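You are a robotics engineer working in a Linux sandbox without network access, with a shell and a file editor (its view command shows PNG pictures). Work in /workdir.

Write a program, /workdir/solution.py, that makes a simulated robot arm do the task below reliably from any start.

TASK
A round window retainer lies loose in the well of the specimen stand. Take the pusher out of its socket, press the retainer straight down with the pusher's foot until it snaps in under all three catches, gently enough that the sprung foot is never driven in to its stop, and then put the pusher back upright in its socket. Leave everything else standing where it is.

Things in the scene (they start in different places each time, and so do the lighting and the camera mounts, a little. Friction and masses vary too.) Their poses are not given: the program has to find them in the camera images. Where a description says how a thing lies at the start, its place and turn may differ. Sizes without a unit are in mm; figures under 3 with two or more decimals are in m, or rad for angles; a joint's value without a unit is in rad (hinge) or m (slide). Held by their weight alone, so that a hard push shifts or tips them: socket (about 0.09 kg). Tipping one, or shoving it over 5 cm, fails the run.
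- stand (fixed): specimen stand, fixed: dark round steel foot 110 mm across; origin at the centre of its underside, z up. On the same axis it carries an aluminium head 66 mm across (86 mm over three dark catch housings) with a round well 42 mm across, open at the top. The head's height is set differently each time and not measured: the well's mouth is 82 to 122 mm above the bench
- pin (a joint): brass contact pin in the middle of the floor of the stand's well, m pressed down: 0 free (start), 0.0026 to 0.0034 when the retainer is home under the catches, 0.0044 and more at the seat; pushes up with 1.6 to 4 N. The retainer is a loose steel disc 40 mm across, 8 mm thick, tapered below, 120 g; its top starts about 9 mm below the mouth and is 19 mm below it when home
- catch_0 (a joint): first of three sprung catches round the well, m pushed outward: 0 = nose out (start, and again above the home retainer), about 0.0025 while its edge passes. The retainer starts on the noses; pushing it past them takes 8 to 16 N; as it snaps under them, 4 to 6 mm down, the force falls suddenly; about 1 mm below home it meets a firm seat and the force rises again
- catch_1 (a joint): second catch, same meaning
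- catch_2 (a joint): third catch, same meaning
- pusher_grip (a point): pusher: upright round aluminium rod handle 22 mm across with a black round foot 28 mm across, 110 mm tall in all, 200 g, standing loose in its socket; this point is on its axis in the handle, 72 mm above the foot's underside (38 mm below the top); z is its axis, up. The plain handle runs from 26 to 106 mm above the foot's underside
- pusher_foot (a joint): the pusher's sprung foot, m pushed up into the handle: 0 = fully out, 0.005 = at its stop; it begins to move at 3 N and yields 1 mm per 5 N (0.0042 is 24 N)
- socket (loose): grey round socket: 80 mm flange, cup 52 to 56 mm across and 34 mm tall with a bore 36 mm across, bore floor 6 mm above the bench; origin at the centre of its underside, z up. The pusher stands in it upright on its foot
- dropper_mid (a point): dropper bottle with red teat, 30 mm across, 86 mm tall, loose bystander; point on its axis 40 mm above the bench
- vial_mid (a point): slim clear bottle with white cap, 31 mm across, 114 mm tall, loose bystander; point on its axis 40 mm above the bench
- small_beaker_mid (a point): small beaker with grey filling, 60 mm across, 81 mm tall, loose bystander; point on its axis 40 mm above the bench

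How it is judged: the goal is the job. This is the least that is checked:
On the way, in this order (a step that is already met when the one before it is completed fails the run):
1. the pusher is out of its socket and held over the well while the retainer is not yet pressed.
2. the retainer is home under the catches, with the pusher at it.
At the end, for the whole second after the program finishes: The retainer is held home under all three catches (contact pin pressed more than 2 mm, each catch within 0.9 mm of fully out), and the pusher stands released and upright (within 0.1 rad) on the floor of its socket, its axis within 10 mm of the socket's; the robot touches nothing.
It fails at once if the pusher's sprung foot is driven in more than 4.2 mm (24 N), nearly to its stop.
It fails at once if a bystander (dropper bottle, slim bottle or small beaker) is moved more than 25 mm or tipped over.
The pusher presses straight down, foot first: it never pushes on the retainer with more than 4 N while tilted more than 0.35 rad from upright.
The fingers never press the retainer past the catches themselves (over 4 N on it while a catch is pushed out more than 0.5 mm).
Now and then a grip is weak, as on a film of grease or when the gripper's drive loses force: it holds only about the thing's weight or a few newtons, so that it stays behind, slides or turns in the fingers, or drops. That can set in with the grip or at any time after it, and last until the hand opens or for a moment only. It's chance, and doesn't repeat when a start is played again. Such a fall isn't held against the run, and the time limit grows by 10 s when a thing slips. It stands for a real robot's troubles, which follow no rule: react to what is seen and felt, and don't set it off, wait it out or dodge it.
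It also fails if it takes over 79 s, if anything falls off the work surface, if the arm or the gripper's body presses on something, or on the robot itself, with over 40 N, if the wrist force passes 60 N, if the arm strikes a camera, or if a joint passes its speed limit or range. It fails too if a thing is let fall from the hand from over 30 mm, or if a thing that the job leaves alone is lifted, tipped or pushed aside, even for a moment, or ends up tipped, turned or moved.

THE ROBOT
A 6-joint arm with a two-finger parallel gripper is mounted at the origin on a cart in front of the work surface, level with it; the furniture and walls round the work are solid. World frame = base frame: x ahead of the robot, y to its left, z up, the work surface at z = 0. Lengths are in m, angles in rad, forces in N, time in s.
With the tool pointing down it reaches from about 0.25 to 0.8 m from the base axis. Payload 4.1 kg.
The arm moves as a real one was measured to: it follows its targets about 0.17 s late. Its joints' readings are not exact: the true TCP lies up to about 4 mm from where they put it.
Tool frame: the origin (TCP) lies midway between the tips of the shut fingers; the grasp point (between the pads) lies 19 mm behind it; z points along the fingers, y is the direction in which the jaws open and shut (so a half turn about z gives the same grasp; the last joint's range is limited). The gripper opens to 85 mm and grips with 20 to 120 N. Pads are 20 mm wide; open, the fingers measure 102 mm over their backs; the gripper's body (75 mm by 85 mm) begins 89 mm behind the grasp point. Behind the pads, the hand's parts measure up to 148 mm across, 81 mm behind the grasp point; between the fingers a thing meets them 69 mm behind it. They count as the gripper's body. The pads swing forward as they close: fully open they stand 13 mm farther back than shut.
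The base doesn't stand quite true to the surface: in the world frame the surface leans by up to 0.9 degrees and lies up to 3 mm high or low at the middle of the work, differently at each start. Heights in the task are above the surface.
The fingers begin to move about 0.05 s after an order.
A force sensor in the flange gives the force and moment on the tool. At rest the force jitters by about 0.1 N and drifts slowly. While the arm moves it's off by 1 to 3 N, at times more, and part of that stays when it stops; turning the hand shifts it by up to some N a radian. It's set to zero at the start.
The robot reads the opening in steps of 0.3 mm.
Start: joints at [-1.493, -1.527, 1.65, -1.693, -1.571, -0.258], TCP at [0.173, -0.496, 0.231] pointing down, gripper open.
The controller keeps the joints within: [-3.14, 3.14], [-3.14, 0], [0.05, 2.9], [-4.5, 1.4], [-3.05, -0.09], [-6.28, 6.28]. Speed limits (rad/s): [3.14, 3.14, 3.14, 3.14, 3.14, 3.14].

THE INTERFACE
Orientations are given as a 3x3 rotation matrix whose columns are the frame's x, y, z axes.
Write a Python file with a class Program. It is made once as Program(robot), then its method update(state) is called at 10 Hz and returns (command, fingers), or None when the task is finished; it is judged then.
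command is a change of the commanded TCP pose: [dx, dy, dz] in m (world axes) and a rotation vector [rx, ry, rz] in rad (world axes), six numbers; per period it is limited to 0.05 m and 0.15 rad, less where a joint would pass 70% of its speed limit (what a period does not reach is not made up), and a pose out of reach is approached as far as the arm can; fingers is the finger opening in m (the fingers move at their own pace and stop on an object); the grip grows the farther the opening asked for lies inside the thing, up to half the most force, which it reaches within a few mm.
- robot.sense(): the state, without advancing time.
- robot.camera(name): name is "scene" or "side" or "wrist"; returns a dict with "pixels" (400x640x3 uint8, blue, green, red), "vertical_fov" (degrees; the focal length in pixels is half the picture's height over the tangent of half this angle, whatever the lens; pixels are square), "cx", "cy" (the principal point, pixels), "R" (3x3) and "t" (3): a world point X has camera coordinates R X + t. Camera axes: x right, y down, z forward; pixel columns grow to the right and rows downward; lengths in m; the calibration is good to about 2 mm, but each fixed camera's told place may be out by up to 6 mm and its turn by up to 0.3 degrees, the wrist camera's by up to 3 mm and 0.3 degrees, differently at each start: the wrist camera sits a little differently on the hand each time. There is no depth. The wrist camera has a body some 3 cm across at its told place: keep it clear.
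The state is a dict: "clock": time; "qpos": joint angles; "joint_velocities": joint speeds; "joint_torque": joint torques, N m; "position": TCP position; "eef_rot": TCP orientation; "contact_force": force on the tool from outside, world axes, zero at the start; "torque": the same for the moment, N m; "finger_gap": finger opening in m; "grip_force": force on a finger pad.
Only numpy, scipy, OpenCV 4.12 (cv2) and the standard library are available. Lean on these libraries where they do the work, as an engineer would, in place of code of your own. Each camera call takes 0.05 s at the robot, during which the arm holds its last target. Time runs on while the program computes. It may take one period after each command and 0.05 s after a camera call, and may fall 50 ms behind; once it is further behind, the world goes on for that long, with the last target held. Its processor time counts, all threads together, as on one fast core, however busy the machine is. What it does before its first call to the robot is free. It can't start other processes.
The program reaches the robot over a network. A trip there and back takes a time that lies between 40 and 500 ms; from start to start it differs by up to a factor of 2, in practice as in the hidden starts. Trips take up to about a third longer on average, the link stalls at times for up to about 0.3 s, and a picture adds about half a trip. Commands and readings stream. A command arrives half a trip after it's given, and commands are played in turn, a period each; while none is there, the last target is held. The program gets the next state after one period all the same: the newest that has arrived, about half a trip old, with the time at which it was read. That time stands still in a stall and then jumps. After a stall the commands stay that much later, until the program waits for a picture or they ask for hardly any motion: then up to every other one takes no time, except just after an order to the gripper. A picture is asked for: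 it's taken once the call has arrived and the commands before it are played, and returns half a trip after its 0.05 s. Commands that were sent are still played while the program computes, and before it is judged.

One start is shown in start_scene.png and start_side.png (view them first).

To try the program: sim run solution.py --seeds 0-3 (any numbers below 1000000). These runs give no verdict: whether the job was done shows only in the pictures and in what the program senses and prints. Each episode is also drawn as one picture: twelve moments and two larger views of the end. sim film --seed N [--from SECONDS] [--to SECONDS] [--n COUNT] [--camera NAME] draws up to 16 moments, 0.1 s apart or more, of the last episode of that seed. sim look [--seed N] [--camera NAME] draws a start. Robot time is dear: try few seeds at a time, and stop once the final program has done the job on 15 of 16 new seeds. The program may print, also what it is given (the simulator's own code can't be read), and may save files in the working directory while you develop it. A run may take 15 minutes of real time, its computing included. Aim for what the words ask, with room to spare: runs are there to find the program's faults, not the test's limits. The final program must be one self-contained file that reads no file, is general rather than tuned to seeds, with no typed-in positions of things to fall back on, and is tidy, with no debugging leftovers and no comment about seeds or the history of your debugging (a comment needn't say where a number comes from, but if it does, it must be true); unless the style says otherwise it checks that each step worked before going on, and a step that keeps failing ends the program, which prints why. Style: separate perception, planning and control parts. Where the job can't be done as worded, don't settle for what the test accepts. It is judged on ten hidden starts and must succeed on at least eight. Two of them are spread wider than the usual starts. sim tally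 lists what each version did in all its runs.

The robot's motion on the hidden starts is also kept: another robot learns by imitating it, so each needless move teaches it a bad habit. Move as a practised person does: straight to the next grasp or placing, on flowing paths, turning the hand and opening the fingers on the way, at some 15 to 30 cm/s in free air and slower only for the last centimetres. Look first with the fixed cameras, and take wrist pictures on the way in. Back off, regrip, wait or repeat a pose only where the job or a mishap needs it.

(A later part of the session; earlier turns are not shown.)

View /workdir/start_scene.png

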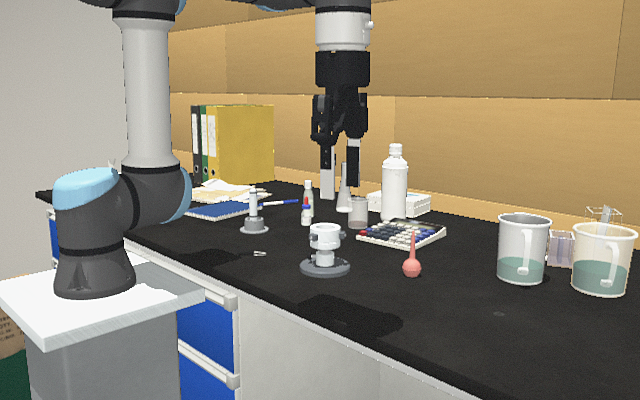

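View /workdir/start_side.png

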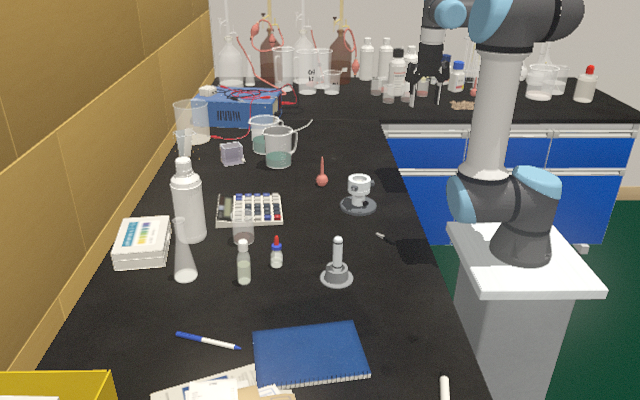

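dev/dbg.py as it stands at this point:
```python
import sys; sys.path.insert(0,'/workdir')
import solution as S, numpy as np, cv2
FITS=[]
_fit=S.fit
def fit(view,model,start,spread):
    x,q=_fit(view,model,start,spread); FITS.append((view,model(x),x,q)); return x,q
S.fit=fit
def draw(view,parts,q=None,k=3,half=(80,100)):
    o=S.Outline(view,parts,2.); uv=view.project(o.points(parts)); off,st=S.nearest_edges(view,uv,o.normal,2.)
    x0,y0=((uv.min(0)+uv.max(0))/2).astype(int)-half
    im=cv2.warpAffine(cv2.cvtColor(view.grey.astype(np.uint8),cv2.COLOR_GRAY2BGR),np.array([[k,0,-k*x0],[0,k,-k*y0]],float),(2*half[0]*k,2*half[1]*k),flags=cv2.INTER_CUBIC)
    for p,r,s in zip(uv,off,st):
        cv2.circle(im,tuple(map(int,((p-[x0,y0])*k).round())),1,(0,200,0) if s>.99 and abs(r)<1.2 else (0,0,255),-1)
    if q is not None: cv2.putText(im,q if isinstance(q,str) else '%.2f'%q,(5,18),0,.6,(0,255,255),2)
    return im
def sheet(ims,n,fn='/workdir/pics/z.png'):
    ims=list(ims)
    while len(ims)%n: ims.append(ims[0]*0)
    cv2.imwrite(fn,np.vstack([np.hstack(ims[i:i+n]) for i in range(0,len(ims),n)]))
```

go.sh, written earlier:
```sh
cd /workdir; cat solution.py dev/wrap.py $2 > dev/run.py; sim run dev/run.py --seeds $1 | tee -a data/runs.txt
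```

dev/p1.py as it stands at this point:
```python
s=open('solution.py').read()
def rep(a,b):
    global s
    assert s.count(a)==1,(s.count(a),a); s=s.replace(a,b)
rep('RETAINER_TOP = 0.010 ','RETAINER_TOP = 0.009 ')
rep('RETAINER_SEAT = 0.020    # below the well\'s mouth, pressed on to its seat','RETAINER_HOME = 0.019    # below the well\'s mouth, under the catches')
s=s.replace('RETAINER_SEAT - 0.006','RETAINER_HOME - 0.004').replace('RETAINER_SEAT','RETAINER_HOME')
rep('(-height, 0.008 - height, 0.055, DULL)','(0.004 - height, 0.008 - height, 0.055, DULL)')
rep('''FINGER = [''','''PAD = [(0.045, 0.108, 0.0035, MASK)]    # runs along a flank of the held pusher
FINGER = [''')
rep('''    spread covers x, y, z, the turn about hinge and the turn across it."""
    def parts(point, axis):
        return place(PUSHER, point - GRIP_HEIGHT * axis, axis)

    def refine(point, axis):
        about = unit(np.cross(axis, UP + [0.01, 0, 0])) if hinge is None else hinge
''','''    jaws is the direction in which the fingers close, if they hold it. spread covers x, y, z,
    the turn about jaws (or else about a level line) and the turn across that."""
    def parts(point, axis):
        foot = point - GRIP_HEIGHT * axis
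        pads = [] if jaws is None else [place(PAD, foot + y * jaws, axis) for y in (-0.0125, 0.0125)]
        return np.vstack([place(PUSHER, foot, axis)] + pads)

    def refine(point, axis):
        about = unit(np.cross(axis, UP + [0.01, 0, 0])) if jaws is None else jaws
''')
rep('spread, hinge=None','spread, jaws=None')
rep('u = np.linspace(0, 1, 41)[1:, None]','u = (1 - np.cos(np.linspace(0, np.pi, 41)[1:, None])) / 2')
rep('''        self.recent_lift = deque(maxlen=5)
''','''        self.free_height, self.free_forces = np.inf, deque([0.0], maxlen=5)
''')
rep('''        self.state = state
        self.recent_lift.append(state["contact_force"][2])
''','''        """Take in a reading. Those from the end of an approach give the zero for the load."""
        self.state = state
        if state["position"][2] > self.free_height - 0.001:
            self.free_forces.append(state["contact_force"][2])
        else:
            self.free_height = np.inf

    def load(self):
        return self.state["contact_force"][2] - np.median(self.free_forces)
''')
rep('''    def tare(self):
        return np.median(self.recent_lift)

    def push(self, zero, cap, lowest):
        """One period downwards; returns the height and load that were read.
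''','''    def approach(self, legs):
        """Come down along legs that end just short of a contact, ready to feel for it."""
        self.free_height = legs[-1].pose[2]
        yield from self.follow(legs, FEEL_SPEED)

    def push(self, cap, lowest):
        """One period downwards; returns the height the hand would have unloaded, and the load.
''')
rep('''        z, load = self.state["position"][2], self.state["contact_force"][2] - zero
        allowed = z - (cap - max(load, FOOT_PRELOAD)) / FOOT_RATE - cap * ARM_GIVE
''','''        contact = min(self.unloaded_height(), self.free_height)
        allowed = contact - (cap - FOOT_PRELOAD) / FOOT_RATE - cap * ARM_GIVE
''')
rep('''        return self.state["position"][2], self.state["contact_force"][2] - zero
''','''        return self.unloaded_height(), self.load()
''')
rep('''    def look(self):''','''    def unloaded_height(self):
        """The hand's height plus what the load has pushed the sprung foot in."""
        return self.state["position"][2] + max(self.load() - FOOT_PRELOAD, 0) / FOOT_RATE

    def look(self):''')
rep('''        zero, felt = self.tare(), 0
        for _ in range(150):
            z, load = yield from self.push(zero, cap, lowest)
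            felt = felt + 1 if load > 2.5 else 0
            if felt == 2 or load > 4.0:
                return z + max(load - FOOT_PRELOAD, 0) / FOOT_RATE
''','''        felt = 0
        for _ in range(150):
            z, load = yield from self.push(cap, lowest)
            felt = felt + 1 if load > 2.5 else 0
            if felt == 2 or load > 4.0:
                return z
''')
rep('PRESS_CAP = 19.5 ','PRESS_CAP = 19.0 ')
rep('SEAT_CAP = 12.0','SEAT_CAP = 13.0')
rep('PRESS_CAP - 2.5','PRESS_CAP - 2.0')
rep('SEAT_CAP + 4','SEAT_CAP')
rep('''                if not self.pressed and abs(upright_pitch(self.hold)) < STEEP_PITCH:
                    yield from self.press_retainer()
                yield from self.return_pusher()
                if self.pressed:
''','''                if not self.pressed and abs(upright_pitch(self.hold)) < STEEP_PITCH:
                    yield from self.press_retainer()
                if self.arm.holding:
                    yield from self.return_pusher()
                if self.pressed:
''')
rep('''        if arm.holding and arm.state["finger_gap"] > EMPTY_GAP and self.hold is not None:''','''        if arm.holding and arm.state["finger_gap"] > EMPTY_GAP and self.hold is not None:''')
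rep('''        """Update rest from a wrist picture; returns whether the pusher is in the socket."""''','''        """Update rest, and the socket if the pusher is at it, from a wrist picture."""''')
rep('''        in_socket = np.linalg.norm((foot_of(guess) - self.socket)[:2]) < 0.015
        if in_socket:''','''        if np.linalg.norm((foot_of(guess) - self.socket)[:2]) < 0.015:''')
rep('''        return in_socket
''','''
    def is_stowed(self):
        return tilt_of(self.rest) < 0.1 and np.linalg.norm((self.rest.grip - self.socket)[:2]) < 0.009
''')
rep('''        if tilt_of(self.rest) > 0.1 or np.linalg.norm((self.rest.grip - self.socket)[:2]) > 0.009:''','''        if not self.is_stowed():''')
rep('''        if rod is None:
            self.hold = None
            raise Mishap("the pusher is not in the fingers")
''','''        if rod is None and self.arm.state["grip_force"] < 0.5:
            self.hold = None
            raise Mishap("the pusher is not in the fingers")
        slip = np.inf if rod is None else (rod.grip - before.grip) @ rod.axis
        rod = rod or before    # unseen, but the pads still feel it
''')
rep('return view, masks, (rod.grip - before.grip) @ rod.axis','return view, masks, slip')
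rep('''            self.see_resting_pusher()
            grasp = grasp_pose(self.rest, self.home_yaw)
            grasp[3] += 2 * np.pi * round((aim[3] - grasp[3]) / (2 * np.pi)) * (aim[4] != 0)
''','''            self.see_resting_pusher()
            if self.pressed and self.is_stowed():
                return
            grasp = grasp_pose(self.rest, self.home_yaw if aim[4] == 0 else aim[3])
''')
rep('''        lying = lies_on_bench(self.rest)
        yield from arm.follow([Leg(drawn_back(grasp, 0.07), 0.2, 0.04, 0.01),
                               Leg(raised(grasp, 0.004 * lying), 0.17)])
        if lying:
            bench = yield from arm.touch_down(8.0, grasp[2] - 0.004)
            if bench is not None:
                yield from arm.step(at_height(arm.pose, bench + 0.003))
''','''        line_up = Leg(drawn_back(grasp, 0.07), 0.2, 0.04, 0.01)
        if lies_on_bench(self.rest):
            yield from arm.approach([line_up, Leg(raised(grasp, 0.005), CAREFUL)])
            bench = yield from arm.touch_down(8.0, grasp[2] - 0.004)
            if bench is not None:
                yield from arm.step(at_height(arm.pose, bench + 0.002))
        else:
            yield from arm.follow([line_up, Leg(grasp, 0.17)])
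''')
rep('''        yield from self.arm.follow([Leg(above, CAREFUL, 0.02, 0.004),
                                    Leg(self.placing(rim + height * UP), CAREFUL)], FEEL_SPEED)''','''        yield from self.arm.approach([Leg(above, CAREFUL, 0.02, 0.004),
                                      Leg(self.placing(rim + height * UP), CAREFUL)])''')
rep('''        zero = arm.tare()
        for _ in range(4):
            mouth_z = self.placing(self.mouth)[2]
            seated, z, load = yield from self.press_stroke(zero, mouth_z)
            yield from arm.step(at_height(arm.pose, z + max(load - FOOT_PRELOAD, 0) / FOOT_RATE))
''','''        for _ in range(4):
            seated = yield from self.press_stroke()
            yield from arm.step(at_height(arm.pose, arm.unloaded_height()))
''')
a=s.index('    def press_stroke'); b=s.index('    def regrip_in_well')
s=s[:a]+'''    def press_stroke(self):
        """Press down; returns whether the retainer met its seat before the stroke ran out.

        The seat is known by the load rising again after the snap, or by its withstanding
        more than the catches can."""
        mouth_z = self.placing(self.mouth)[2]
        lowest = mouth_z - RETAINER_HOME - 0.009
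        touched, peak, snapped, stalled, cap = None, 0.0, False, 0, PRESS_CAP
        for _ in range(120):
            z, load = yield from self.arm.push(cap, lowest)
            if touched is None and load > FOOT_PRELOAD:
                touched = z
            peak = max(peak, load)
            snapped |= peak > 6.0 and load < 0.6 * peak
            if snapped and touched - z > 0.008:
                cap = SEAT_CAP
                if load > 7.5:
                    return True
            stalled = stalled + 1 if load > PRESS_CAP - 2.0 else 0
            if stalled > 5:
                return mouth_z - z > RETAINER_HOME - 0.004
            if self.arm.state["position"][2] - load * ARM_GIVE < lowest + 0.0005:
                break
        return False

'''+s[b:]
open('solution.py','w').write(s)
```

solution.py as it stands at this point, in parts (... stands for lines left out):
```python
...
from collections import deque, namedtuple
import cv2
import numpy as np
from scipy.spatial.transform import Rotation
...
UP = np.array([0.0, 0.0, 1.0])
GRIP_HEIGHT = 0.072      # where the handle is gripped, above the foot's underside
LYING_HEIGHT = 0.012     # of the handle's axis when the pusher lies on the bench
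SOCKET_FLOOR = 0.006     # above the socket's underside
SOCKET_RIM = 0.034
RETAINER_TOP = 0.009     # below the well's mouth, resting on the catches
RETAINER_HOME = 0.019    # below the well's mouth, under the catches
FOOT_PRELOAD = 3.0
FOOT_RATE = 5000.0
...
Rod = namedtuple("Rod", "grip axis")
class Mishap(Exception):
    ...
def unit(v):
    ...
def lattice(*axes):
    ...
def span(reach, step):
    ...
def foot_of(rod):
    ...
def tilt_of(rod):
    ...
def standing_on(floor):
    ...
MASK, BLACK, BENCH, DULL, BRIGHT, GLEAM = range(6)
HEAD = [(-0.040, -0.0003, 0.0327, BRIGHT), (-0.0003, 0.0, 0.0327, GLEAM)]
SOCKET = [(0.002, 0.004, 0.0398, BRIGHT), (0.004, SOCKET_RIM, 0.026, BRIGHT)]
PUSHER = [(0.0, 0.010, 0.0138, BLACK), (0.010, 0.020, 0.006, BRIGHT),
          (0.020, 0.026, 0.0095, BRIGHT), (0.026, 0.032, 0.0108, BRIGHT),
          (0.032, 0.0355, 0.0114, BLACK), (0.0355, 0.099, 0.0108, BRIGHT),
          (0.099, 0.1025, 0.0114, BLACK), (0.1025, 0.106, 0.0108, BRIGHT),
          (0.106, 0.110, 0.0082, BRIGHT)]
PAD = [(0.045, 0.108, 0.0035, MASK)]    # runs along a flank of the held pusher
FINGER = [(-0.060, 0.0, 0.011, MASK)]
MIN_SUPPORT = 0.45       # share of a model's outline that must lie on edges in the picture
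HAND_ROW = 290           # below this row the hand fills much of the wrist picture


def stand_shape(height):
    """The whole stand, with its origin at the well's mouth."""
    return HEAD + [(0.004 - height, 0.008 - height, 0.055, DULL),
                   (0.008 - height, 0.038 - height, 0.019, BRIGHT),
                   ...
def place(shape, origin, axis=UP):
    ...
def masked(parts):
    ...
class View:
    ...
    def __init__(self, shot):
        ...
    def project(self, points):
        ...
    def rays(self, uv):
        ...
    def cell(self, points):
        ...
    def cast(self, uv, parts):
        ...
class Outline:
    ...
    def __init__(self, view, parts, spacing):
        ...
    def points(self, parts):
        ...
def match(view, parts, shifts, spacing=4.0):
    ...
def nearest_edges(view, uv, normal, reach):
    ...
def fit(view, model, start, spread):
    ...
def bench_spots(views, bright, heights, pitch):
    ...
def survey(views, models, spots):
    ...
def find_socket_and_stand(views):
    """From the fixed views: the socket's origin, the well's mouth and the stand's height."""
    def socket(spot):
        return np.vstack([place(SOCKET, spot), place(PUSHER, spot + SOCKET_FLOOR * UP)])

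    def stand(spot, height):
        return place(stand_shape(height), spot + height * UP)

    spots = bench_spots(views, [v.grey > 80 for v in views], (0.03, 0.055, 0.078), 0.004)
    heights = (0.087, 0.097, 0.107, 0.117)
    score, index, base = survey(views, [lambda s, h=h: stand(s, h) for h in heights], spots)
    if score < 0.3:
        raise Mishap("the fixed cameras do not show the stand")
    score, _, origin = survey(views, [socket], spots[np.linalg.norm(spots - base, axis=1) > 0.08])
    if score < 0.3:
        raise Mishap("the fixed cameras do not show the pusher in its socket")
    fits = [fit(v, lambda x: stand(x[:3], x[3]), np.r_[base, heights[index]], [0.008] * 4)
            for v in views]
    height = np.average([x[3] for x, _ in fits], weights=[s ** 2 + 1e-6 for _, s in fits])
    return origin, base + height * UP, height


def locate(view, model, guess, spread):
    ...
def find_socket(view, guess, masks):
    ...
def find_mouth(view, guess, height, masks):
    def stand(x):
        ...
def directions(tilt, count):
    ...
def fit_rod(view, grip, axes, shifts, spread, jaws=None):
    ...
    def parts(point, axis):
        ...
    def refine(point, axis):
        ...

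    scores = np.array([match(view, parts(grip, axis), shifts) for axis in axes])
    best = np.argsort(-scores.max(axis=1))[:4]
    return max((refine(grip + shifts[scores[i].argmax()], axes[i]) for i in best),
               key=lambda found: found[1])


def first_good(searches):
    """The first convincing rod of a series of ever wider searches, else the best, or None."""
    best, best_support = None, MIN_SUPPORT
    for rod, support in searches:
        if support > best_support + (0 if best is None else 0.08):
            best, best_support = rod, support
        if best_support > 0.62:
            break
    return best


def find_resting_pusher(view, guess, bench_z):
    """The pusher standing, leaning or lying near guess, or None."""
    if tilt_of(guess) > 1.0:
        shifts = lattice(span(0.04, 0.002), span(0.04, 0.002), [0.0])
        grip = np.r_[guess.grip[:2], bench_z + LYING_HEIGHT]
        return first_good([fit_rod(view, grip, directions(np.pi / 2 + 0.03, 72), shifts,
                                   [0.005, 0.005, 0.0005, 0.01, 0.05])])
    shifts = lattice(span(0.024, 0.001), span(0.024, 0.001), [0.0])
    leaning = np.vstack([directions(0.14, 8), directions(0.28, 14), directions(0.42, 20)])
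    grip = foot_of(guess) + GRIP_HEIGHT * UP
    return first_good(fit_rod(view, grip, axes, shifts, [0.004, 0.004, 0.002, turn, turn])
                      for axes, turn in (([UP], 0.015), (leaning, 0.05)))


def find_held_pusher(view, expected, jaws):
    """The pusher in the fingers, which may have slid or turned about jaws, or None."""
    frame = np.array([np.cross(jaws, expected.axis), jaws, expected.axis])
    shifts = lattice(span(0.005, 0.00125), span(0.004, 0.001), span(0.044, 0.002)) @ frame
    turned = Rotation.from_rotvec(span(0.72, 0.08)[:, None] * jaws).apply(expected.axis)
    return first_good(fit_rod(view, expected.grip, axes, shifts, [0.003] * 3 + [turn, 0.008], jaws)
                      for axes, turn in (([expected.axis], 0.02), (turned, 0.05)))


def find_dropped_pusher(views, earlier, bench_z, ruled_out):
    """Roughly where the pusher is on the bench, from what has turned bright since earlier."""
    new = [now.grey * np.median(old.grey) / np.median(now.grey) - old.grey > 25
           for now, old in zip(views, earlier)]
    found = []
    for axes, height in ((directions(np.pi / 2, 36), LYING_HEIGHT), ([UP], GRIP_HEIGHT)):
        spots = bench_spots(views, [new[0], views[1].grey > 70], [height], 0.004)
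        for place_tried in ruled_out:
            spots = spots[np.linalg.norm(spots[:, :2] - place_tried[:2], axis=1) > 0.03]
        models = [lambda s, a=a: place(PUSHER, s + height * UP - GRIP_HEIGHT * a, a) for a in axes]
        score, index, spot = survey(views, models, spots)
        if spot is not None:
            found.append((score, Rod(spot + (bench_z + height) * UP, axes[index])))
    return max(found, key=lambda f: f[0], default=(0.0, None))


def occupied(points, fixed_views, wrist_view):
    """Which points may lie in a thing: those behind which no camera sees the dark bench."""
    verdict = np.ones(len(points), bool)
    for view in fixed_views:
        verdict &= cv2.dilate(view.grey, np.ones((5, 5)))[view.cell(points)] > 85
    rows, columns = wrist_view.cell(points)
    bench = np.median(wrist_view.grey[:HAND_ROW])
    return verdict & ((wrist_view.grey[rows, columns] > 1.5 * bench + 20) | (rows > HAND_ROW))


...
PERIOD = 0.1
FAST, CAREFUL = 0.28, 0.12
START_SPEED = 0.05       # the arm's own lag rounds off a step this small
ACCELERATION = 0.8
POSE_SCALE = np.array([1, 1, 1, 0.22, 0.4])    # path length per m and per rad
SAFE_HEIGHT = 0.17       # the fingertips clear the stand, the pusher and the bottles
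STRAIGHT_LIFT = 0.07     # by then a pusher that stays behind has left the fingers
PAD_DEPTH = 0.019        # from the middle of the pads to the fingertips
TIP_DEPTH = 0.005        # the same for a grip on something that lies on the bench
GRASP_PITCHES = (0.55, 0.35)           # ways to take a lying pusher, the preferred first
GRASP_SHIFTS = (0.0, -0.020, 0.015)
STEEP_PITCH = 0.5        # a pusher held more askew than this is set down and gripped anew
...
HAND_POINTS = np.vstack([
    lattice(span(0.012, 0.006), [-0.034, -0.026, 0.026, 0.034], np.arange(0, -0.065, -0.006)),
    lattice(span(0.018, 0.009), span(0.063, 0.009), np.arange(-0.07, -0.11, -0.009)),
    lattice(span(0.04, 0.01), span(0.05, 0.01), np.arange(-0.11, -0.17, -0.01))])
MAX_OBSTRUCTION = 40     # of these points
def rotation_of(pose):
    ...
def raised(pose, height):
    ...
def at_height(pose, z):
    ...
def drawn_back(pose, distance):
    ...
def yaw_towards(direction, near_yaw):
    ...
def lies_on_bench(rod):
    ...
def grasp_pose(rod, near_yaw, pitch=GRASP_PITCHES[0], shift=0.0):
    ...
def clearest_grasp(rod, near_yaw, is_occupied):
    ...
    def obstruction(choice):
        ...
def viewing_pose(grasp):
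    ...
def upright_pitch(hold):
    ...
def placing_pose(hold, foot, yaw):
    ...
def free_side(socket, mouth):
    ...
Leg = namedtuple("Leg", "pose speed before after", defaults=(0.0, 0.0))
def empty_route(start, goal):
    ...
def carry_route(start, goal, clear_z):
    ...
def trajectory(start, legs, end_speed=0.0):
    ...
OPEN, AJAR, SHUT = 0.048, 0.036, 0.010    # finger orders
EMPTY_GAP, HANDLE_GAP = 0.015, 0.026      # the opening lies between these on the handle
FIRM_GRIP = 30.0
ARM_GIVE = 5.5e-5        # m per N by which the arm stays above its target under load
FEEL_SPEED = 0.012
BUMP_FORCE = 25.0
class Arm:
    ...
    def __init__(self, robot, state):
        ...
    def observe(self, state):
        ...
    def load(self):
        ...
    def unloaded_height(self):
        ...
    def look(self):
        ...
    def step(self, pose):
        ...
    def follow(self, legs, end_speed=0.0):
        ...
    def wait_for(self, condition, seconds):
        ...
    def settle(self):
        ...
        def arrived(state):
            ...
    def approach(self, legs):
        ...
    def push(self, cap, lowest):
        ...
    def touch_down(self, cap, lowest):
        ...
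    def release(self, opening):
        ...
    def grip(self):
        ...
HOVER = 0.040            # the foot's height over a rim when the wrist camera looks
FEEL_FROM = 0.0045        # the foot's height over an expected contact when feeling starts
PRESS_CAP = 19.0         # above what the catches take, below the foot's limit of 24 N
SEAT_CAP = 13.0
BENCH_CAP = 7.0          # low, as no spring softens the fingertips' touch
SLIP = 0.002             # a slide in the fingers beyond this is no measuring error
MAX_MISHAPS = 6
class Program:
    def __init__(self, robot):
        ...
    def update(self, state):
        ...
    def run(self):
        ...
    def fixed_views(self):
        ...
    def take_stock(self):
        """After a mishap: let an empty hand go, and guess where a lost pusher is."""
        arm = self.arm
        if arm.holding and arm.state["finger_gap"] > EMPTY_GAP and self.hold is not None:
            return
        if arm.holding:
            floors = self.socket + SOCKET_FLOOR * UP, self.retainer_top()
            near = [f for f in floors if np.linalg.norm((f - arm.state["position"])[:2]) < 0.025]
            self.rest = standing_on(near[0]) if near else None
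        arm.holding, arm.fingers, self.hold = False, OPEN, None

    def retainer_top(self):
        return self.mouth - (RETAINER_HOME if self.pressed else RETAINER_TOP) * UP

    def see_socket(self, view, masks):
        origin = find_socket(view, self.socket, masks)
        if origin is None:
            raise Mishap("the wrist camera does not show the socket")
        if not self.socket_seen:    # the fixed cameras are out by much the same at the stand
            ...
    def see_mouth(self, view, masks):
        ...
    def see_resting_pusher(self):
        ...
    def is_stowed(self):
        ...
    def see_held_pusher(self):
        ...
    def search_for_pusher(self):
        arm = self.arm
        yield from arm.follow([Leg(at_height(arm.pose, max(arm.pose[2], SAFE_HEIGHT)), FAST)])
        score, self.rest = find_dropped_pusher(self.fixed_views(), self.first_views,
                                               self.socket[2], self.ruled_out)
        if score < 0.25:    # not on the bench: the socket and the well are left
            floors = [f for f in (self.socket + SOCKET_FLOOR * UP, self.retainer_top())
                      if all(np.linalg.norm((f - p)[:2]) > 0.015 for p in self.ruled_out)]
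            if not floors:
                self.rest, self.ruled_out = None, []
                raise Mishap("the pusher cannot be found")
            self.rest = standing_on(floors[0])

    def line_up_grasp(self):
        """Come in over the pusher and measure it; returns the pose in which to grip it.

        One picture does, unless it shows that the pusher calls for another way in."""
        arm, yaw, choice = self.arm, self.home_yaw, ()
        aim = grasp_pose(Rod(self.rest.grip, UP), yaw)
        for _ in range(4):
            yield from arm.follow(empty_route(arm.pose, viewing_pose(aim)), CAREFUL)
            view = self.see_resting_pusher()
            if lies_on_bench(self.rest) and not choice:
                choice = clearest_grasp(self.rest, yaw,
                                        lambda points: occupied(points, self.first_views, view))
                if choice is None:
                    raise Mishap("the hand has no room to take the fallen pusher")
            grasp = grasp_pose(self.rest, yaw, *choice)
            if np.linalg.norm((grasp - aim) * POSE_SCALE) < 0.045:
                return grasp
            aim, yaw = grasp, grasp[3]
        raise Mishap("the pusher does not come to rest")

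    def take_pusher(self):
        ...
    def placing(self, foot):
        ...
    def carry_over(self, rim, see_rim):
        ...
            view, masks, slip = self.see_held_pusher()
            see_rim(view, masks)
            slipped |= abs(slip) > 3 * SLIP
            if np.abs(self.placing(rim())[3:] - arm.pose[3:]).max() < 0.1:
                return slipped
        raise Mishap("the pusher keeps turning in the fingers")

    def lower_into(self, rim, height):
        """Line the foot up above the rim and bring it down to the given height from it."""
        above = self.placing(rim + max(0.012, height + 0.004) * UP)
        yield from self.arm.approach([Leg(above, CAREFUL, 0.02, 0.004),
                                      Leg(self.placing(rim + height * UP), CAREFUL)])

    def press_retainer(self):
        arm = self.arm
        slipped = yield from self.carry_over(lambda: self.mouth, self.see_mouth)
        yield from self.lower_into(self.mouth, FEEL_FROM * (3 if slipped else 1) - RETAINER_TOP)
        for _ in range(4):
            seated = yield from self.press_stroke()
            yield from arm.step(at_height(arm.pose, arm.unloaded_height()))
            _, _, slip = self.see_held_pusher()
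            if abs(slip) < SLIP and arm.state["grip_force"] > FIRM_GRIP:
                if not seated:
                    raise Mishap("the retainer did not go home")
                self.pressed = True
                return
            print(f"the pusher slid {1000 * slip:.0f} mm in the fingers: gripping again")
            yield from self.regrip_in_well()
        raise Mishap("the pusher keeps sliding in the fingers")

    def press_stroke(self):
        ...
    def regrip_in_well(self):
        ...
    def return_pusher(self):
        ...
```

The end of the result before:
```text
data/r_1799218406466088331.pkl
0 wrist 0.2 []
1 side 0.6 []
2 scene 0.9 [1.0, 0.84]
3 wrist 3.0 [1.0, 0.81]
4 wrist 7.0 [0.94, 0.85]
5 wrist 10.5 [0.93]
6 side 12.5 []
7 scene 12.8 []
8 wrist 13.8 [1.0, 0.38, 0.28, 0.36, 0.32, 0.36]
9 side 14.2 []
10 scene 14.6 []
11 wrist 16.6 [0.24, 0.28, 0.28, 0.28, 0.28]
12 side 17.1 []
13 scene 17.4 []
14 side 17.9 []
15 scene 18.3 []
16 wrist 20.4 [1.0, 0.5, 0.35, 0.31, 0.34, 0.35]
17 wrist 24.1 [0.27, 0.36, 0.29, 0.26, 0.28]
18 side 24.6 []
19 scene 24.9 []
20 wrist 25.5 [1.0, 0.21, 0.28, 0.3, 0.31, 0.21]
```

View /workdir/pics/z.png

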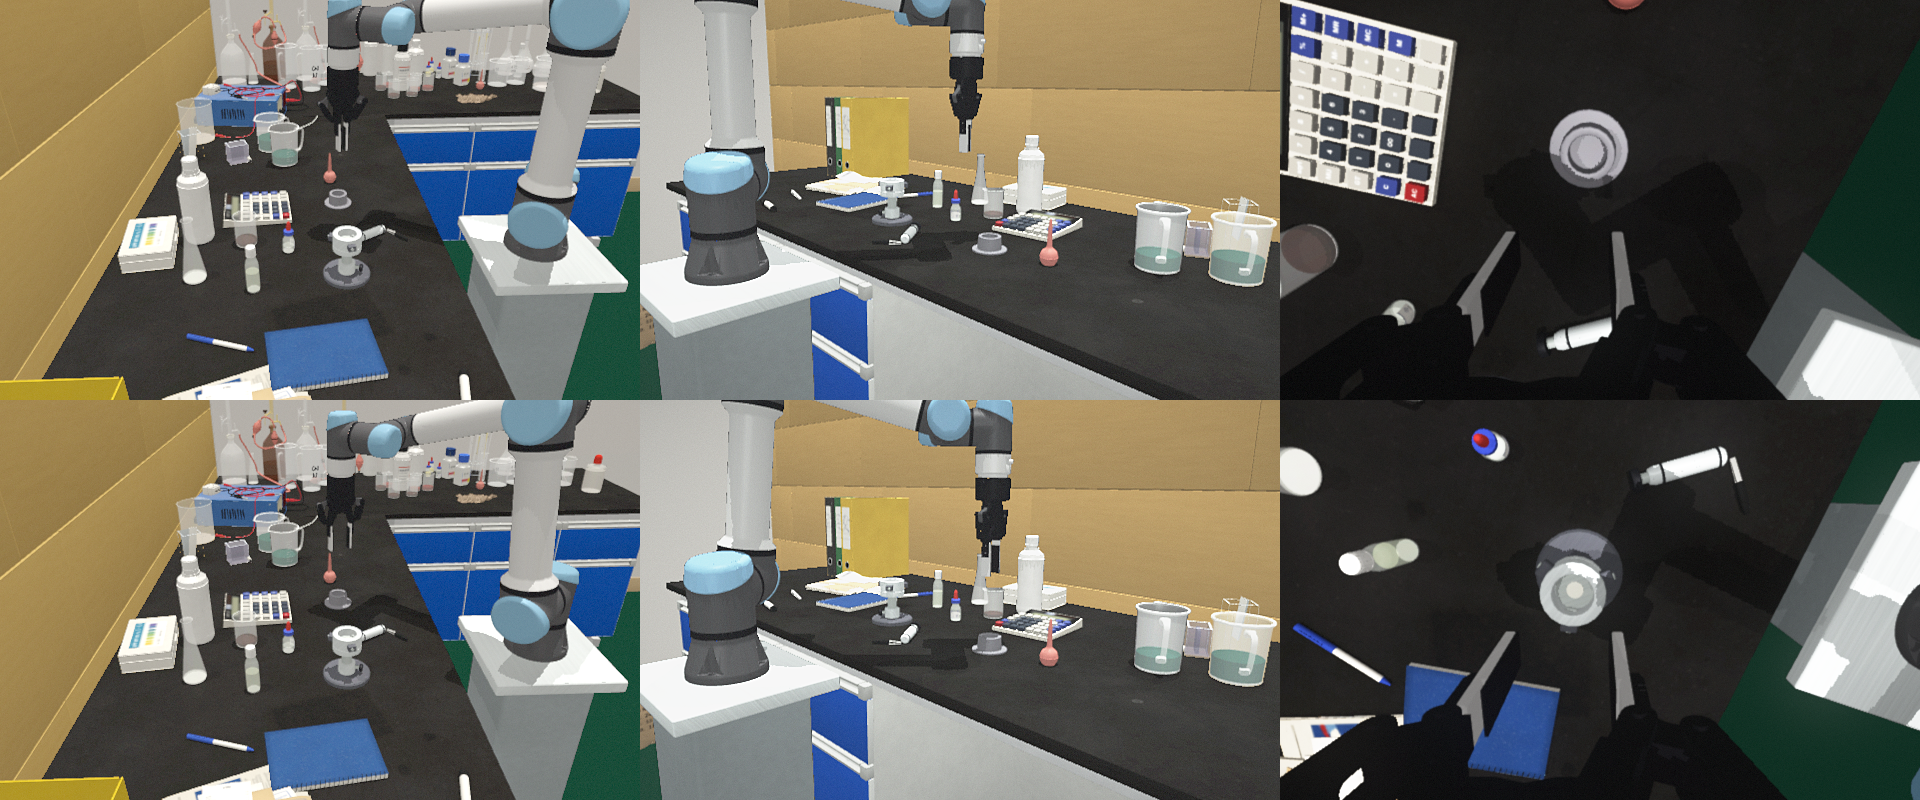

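```bash
cd /workdir; cat > dev/t11.py <<'E'
from dbg import *
import pickle,glob,time
np.set_printoptions(precision=3,suppress=True,linewidth=200)
sv=S.survey
def survey(v,m,sp):
    r=sv(v,m,sp); print('   ',len(sp),np.median(sp,0) if len(sp) else 0,r); return r
S.survey=survey
for fn in sorted(glob.glob('data/r_*')):
    log,pics,fits=pickle.load(open(fn,'rb'))
    for i,(n,c,t,k) in enumerate(pics):
        if n=='side' and i>2:
            t=time.process_time(); print(fn,i,S.find_dropped_pusher([S.View(c),S.View(pics[i+1][1])],[S.View(pics[j][1]) for j in (1,2)],0,[]),round(time.process_time()-t,2))
E
python3 dev/t11.py
```

```text
    23 [0.658 0.156 0.   ] (np.float64(0.13096677511930466), np.int64(12), array([0.65 , 0.156, 0.   ]))
    329 [ 0.478 -0.456  0.   ] (np.float64(0.1393217258155346), np.int64(0), array([ 0.462, -0.424,  0.   ]))
data/r_1799217706797779893.pkl 4 (np.float64(0.1393217258155346), Rod(grip=array([ 0.462, -0.424,  0.072]), axis=array([0., 0., 1.]))) 0.22
    470 [ 0.478 -0.168  0.   ] (np.float64(0.1764223650097847), np.int64(8), array([ 0.474, -0.212,  0.   ]))
    707 [ 0.478 -0.044  0.   ] (np.float64(0.33560216426849365), np.int64(0), array([ 0.478, -0.044,  0.   ]))
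data/r_1799217775904466002.pkl 4 (np.float64(0.33560216426849365), Rod(grip=array([ 0.478, -0.044,  0.072]), axis=array([0., 0., 1.]))) 0.22
    693 [0.59  0.032 0.   ] (np.float64(0.315111979842186), np.int64(35), array([0.618, 0.028, 0.   ]))
    1179 [ 0.538 -0.304  0.   ] (np.float64(0.16890987008810043), np.int64(0), array([ 0.53 , -0.328,  0.   ]))
data/r_1799217876309566120.pkl 4 (np.float64(0.315111979842186), Rod(grip=array([0.618, 0.028, 0.012]), axis=array([ 0.985, -0.174,  0.   ]))) 0.22
    476 [ 0.482 -0.124  0.   ] (np.float64(0.28549259155988693), np.int64(6), array([ 0.49, -0.1 ,  0.  ]))
    865 [ 0.478 -0.144  0.   ] (np.float64(0.16403546929359436), np.int64(0), array([ 0.47, -0.42,  0.  ]))
data/r_1799217917454332447.pkl 4 (np.float64(0.28549259155988693), Rod(grip=array([ 0.49 , -0.1  ,  0.012]), axis=array([0.5  , 0.866, 0.   ]))) 0.23
    749 [ 0.442 -0.184  0.   ] (np.float64(0.43713708221912384), np.int64(12), array([ 0.426, -0.14 ,  0.   ]))
    790 [ 0.436 -0.236  0.   ] (np.float64(0.16672725230455399), np.int64(0), array([ 0.458, -0.168,  0.   ]))
data/r_1799217917464206229.pkl 4 (np.float64(0.43713708221912384), Rod(grip=array([ 0.426, -0.14 ,  0.012]), axis=array([-0.5  ,  0.866,  0.   ]))) 0.19
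    218 [ 0.518 -0.132  0.   ] (np.float64(0.1328321397304535), np.int64(24), array([ 0.506, -0.148,  0.   ]))
    822 [ 0.522 -0.064  0.   ] (np.float64(0.41823603212833405), np.int64(0), array([ 0.526, -0.016,  0.   ]))
data/r_1799218403867199760.pkl 6 (np.float64(0.41823603212833405), Rod(grip=array([ 0.526, -0.016,  0.072]), axis=array([0., 0., 1.]))) 0.2
    533 [ 0.414 -0.088  0.   ] (np.float64(0.22492752969264984), np.int64(21), array([ 0.41 , -0.056,  0.   ]))
    716 [0.41  0.008 0.   ] (np.float64(0.1602332592010498), np.int64(0), array([0.446, 0.028, 0.   ]))
data/r_1799218406466088331.pkl 6 (np.float64(0.22492752969264984), Rod(grip=array([ 0.41 , -0.056,  0.012]), axis=array([-0.866, -0.5  ,  0.   ]))) 0.25
    486 [ 0.406 -0.08   0.   ] (np.float64(0.21451523900032043), np.int64(22), array([ 0.414, -0.056,  0.   ]))
    608 [0.406 0.016 0.   ] (np.float64(0.15405148267745972), np.int64(0), array([0.446, 0.032, 0.   ]))
data/r_1799218406466088331.pkl 9 (np.float64(0.21451523900032043), Rod(grip=array([ 0.414, -0.056,  0.012]), axis=array([-0.766, -0.643,  0.   ]))) 0.24
    667 [ 0.426 -0.108  0.   ] (np.float64(0.20901679247617722), np.int64(21), array([ 0.41 , -0.056,  0.   ]))
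    1231 [ 0.414 -0.312  0.   ] (np.float64(0.17614193260669708), np.int64(0), array([ 0.466, -0.424,  0.   ]))
data/r_1799218406466088331.pkl 12 (np.float64(0.20901679247617722), Rod(grip=array([ 0.41 , -0.056,  0.012]), axis=array([-0.866, -0.5  ,  0.   ]))) 0.17
    569 [ 0.422 -0.092  0.   ] (np.float64(0.23088478296995163), np.int64(22), array([ 0.414, -0.056,  0.   ]))
    1169 [ 0.418 -0.32   0.   ] (np.float64(0.1776817888021469), np.int64(0), array([ 0.466, -0.424,  0.   ]))
data/r_1799218406466088331.pkl 14 (np.float64(0.23088478296995163), Rod(grip=array([ 0.414, -0.056,  0.012]), axis=array([-0.766, -0.643,  0.   ]))) 0.17
    392 [ 0.394 -0.072  0.   ] (np.float64(0.20268602669239044), np.int64(21), array([ 0.398, -0.064,  0.   ]))
    553 [0.394 0.024 0.   ] (np.float64(0.16073571145534515), np.int64(0), array([0.446, 0.032, 0.   ]))
data/r_1799218406466088331.pkl 18 (np.float64(0.20268602669239044), Rod(grip=array([ 0.398, -0.064,  0.012]), axis=array([-0.866, -0.5  ,  0.   ]))) 0.16
```

```bash
cd /workdir; cat > dev/p7.py <<'E'
exec(open('dev/p1.py').read().split("rep('RETAINER_TOP")[0])
a=s.index('def find_dropped_pusher'); b=s.index('def occupied')
s=s[:a]+'''def find_lost_pusher(views, earlier, bench_z, floors, ruled_out):
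    """Roughly where the pusher is, or None: on one of the floors, or on the bench at a
    place that has turned bright since the earlier views."""
    def search(spots, axes, height):
        for tried in ruled_out:
            spots = spots[np.linalg.norm((spots - tried)[:, :2], axis=1) > 0.025]
        models = [lambda spot, a=a: place(HANDLE, spot + height * UP, a) for a in axes]
        score, index, spot = survey(views, models, spots)
        return score, None if spot is None else Rod(spot + height * UP, axes[index])

    now, before = views[0].grey, earlier[0].grey
    bright = [now * np.median(before) / np.median(now) - before > 25, views[1].grey > 70]
    found = [search(bench_spots(views, bright, [height], 0.004) + bench_z * UP, axes, height)
             for axes, height in ((directions(np.pi / 2, 36), LYING_HEIGHT), ([UP], GRIP_HEIGHT))]
    around = lattice(span(0.012, 0.003), span(0.012, 0.003), [0.0])
    found += [(search(floor + around, [UP], GRIP_HEIGHT)[0], standing_on(floor)) for floor in floors]
    score, rod = max(found, key=lambda candidate: candidate[0])
    return rod if score > 0.15 else None


'''+s[b:]
rep('''PAD = [''','''HANDLE = [(-0.052, 0.038, 0.011, BRIGHT)]    # all a fixed camera makes out, about the grip point
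PAD = [''')
a=s.index('        score, self.rest = find_dropped'); b=s.index('    def line_up_grasp')
s=s[:a]+'''        self.rest = find_lost_pusher(self.fixed_views(), self.first_views, self.socket[2],
                                     self.floors(), self.ruled_out)
        if self.rest is None:
            self.ruled_out = []
            raise Mishap("the fixed cameras do not show the pusher")

'''+s[b:]
rep('''            floors = self.socket + SOCKET_FLOOR * UP, self.retainer_top()
            near = [f for f in floors if np.linalg.norm((f - arm.state["position"])[:2]) < 0.025]
''','''            near = [floor for floor in self.floors()
                    if np.linalg.norm((floor - arm.state["position"])[:2]) < 0.025]
''')
rep('''    def retainer_top(self):
        return self.mouth - (RETAINER_HOME if self.pressed else RETAINER_TOP) * UP
''','''    def floors(self):
        """Where the pusher's foot would stand in the socket and in the well."""
        depth = RETAINER_HOME if self.pressed else RETAINER_TOP
        return self.socket + SOCKET_FLOOR * UP, self.mouth - depth * UP
''')
open('solution.py','w').write(s)
E
python3 dev/p7.py; sed -i 's/S.find_dropped_pusher/S.find_lost_pusher/; s/,0,\[\]),round/,0,(lambda o,m,h:(o+.006*S.UP,m-.009*S.UP))(*F),[]),round/; s/^    for i,(n/    S.survey=sv; F=S.find_socket_and_stand([S.View(pics[j][1]) for j in (1,2)]) if sum(p[0]=="side" for p in pics)>1 else 0; S.survey=survey\n&/; s/print(.   .,len(sp).*; return r/print("%.2f"%r[0],end=" "); return r/' dev/t11.py; python3 dev/t11.py
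cat > dev/t12.py <<'E'
from dbg import *
import pickle,glob
# true: first wrist picture of each run; false: the same places with the socket empty
def sup(view,parts,th):
    o=S.Outline(view,parts,2.); uv=view.project(o.points(parts)); off,st=S.nearest_edges(view,uv,o.normal,2.); return np.mean((st==1)&(abs(off)<1.2))
T=[];Fa=[]
for fn in sorted(glob.glob('data/r_*')):
    log,pics,fits=pickle.load(open(fn,'rb'))
    if len(fits)<4: continue
    o=fits[2][2]; v=S.View(pics[3][1]); n=len(FITS); r=S.find_resting_pusher(v,S.standing_on(o+.006*S.UP),o[2]); T.append(FITS[n][3])
    if '8406466' in fn:
        for i in (8,16,17,20):
            n=len(FITS); S.find_resting_pusher(S.View(pics[i][1]),S.standing_on(o+.006*S.UP),o[2]); Fa.append([round(float(f[3]),2) for f in FITS[n:]])
            if i==16: sheet([draw(S.View(pics[i][1]),FITS[n][1],k=5)],1)
print(np.sort(T).round(2),Fa)
E
python3 dev/t12.py
```

```text
0.31 0.35 0.56 0.13 data/r_1799217706797779893.pkl 4 Rod(grip=array([ 0.474, -0.26 ,  0.078]), axis=array([0., 0., 1.])) 0.46
0.43 0.68 0.14 0.11 data/r_1799217775904466002.pkl 4 Rod(grip=array([ 0.482, -0.028,  0.072]), axis=array([0., 0., 1.])) 0.45
0.60 0.36 0.12 0.18 data/r_1799217876309566120.pkl 4 Rod(grip=array([0.606, 0.028, 0.012]), axis=array([-0.985,  0.174,  0.   ])) 0.46
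0.73 0.33 0.27 0.06 data/r_1799217917454332447.pkl 4 Rod(grip=array([ 0.482, -0.12 ,  0.012]), axis=array([-0.5  , -0.866,  0.   ])) 0.45
0.74 0.35 0.20 0.10 data/r_1799217917464206229.pkl 4 Rod(grip=array([ 0.426, -0.136,  0.012]), axis=array([-0.5  ,  0.866,  0.   ])) 0.43
0.35 0.54 0.27 0.06 data/r_1799218403867199760.pkl 6 Rod(grip=array([ 0.526, -0.024,  0.072]), axis=array([0., 0., 1.])) 0.46
0.67 0.24 0.19 0.11 data/r_1799218406466088331.pkl 6 Rod(grip=array([ 0.406, -0.06 ,  0.012]), axis=array([-0.766, -0.643,  0.   ])) 0.45
0.68 0.25 0.18 0.10 data/r_1799218406466088331.pkl 9 Rod(grip=array([ 0.418, -0.052,  0.012]), axis=array([0.766, 0.643, 0.   ])) 0.12
0.66 0.43 0.20 0.10 data/r_1799218406466088331.pkl 12 Rod(grip=array([ 0.41 , -0.056,  0.012]), axis=array([-0.766, -0.643,  0.   ])) 0.12
0.67 0.43 0.20 0.10 data/r_1799218406466088331.pkl 14 Rod(grip=array([ 0.418, -0.048,  0.012]), axis=array([0.766, 0.643, 0.   ])) 0.13
0.67 0.26 0.15 0.10 data/r_1799218406466088331.pkl 18 Rod(grip=array([ 0.406, -0.06 ,  0.012]), axis=array([-0.766, -0.643,  0.   ])) 0.12
[0.65 0.67 0.69 0.73 0.74 0.78 0.78 0.79 0.8  0.81 0.81 0.81 0.81 0.82
 0.82 0.82 0.83 0.83 0.84 0.84 0.84] [[0.35, 0.35, 0.28, 0.35, 0.34], [0.5, 0.35, 0.34, 0.35, 0.34], [0.21, 0.28, 0.28, 0.3, 0.27], [0.2, 0.29, 0.28, 0.27, 0.36]]
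```

```bash
cd /workdir; cat > dev/p8.py <<'E'
exec(open('dev/p1.py').read().split("rep('RETAINER_TOP")[0])
a=s.index('def first_good'); b=s.index('def find_resting_pusher')
s=s[:a]+'''def best_rod(searches):
    """The best rod of a series of ever wider searches, or None; a convincing one ends it."""
    best, best_support = None, MIN_ROD_SUPPORT
    for rod, support in searches:
        if support > best_support:
            best, best_support = rod, support
        if support > SURE_SUPPORT:
            break
    return best


'''+s[b:]
s=s.replace('first_good([','best_rod([').replace('first_good(fit_rod','best_rod(fit_rod').replace('\n                      for axes, turn','\n                    for axes, turn').replace('\n                                   [0.005, 0.005, 0.0005','\n                                 [0.005, 0.005, 0.0005')
rep('''MIN_SUPPORT = 0.45       # share of a model's outline that must lie on edges in the picture
''','''MIN_MATCH = 0.3          # the score a model needs in the fixed views
MIN_SUPPORT = 0.45       # the share of its outline that must lie on edges in a wrist view
MIN_ROD_SUPPORT = 0.55   # more for the pusher, whose arcs resemble the socket's
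SURE_SUPPORT = 0.64
''')
s=s.replace('score < 0.3','score < MIN_MATCH').replace('score > 0.15','score > MIN_MATCH')
rep('lattice(span(0.024, 0.001), span(0.024, 0.001), [0.0])','lattice(span(0.03, 0.0012), span(0.03, 0.0012), [0.0])')
open('solution.py','w').write(s)
E
python3 dev/p8.py; sed -i 's/0.0217/0.02193/; s/print(.%.1f\/%.1f.%(st\[.grip_force.\],s.arm.load()),end=. .); //' dev/f_weak.py
cat > dev/f_well.py <<'E'

_Q=Program
class Program(_Q):
    k=0
    def update(s,st):
        out=super().update(st)
        if out and s.arm.holding and s.k<3 and (s.k or 'lower_into' in s.where() and s.arm.pose[2]<s.mouth[2]+.08):
            s.k+=1; out=(out[0],0.026)
        return out
E
(bash dev/go.sh 14 dev/f_weak.py;  bash dev/go.sh 13 dev/f3.py; bash dev/go.sh 15 dev/f_well.py ) | grep -v -E "pkl|printed"
```

```text
seed 14: ran (21.77 s, 0.08 s of it while the program computed)
  peaks (forces smoothed over 0.04 s; joint_speed as a share of its limit): {'wrist_N': 12.98, 'joint_speed': 0.21}
      socket [ 441.4 -133.1   -2.4] d [-4.6 -9.1 -2.4] q 0.96
    t=2.8 rest foot-socket [-1.2  0.9  6. ] [-0.011  0.005  1.   ] q 0.80
    t=6.4 hold foot [ 0.4  0.4 52.6] [-0.015  0.004 -1.   ] slip 0.4 q 0.96 grip 60
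      mouth [579.2 108.3  83.5] d [-2.2  1.4  3.8] q 0.87
      stroke False 6.6:-1 7.8:-0 8.7:0 9.4:0 10.3:3 10.5:6 11.0:8 11.6:9 12.1:10 13.7:5 14.2:6 14.9:5 15.6:5 16.6:5 17.4:5 18.2:5 18.8:6 19.9:5 20.6:5 21.2:5 21.5:6 21.8:6 22.5:5 23.0:5 23.3:5 23.8:5 24.2:5 24.8:5 25.2:5 25.5:6 26.1:5 26.6:5 27.0:5 27.4:5 27.9:5 28.4:5 28.9:5 29.3:5 29.8:5
    t=11.7 hold foot [ 0.2  0.5 34.9] [-0.015  0.004 -1.   ] slip 17.7 q 0.94 grip 60
    the pusher slid 18 mm in the fingers: gripping again
    t=13.1 hold foot [ 0.5  0.6 52.6] [-0.013  0.002 -1.   ] slip 0.4 q 0.97 grip 60
      stroke True 12.1:2 11.9:2 11.9:2 11.9:4 11.9:7 12.3:9 13.0:10 13.7:10 14.2:9 16.5:-0 17.3:-0 18.0:-0 18.6:0 19.5:2 20.0:6
    t=15.0 hold foot [ 0.2  0.7 52.5] [-0.01   0.001 -1.   ] slip 0.0 q 0.95 grip 62
    t=17.1 hold foot [ 0.5  0.6 52.8] [-0.015  0.001 -1.   ] slip -0.3 q 0.84 grip 60
      socket [ 441.4 -133.    -2.3] d [-0.1  0.1  0.1] q 1.00
      socket [ 441.4 -132.8   -2.2] d [-0.   0.1  0.1] q 1.00
    t=20.1 rest foot-socket [-0.  -0.1  6.3] [-0.01   0.007  1.   ] q 0.80
    done: the retainer is home and the pusher stands in its socket
seed 14 drawn, picture: /workdir/pics/film_43_14.png
1 run
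seed 13: ran (43.29 s, 1.81 s of it while the program computed)
  peaks (forces smoothed over 0.04 s; joint_speed as a share of its limit): {'wrist_N': 22.1, 'joint_speed': 0.51}
      socket [ 481.4 -250.8   -1.1] d [-0.6 -2.8 -1.1] q 1.00
    t=2.7 rest foot-socket [-1.  -0.2  6.3] [ 0.008 -0.001  1.   ] q 0.81
    t=6.6 hold foot [-0.8  1.5 52.6] [-0.003  0.    -1.   ] slip 0.4 q 0.94 grip 60
      mouth [484.9 102.7 116.5] d [ 3.5 13.6  6.7] q 0.84
      stroke True 6.2:-0 7.5:-0 8.4:-0 8.9:0 9.7:0 10.7:1 11.1:6 11.5:7 12.0:9 12.7:9 13.2:10 13.6:10 14.0:10 14.7:10 17.1:-1 17.7:-0 18.2:-0 18.9:0 19.7:2 20.4:5
    t=10.1 hold foot [-0.9  1.6 52.2] [ 0. -0. -1.] slip 0.4 q 0.93 grip 61
    at 12.0 s: the pusher slipped out of the fingers
    t=12.0 search -> Rod(grip=array([ 0.406     , -0.06      ,  0.01092026]), axis=array([-7.66044443e-01, -6.42787610e-01,  6.12323400e-17]))
    t=13.6 rest foot-socket [-21.5 228.3  14.1] [-0.82  -0.572 -0.029] q 0.56
    t=15.9 rest foot-socket [-18.7 225.6  14.7] [-0.819 -0.572 -0.034] q 0.70
    t=28.7 hold foot [49.9 -0.   9.8] [-0.951 -0.    -0.311] slip inf q 0.53 grip 61
    at 28.7 s: the wrist camera does not show the socket
    t=28.7 hold foot [52.6  1.9  4.7] [-0.962  0.001 -0.273] slip -1.2 q 0.54 grip 61
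      socket [ 482.1 -246.7    0.8] d [0.7 4.1 1.9] q 0.66
    at 31.4 s: the foot met the socket's rim
    t=31.9 hold foot [52.6  1.9  4.7] [-0.962  0.001 -0.273] slip inf q 0.51 grip 61
      socket [ 482.1 -246.8    1. ] d [-0.  -0.   0.2] q 0.63
    at 33.9 s: the foot met the socket's rim
    t=34.4 hold foot [52.6  1.9  4.7] [-0.962  0.001 -0.273] slip inf q 0.52 grip 61
      socket [ 481.9 -247.     1. ] d [-0.1 -0.2  0. ] q 0.64
    at 36.6 s: the foot met the socket's rim
    t=37.1 hold foot [52.6  1.9  4.7] [-0.962  0.001 -0.273] slip inf q 0.52 grip 61
      socket [ 481.9 -247.     1. ] d [-0.1 -0.1 -0. ] q 0.64
    at 39.2 s: the foot met the socket's rim
    t=39.7 hold foot [52.6  1.9  4.7] [-0.962  0.001 -0.273] slip inf q 0.53 grip 61
      socket [ 481.9 -247.     1. ] d [0.  0.1 0. ] q 0.64
    at 41.8 s: the foot met the socket's rim
    giving up: the step keeps failing
seed 13 drawn, picture: /workdir/pics/film_44_13.png
1 run
seed 15: stopped at 7.90 s: the force at the wrist passed 60 N (7.9 s, 0.23 s of it while the program computed)
  peaks (forces smoothed over 0.04 s; joint_speed as a share of its limit): {'wrist_N': 61.6, 'joint_speed': 0.22}
      socket [442.9 -50.   -1.7] d [ 4.9  6.  -1.7] q 0.97
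    t=3.0 rest foot-socket [-0.3  1.4  4.6] [-0.007 -0.031  0.999] q 0.42
    t=6.7 hold foot [ 0.2 -2.8 53.6] [ 0.005 -0.001 -1.   ] slip -0.5 q 0.82 grip 60
      mouth [ 475.3 -269.   112.3] d [ 0.4 -3.   0.7] q 0.86
seed 15 drawn, picture: /workdir/pics/film_45_15.png
1 run
```

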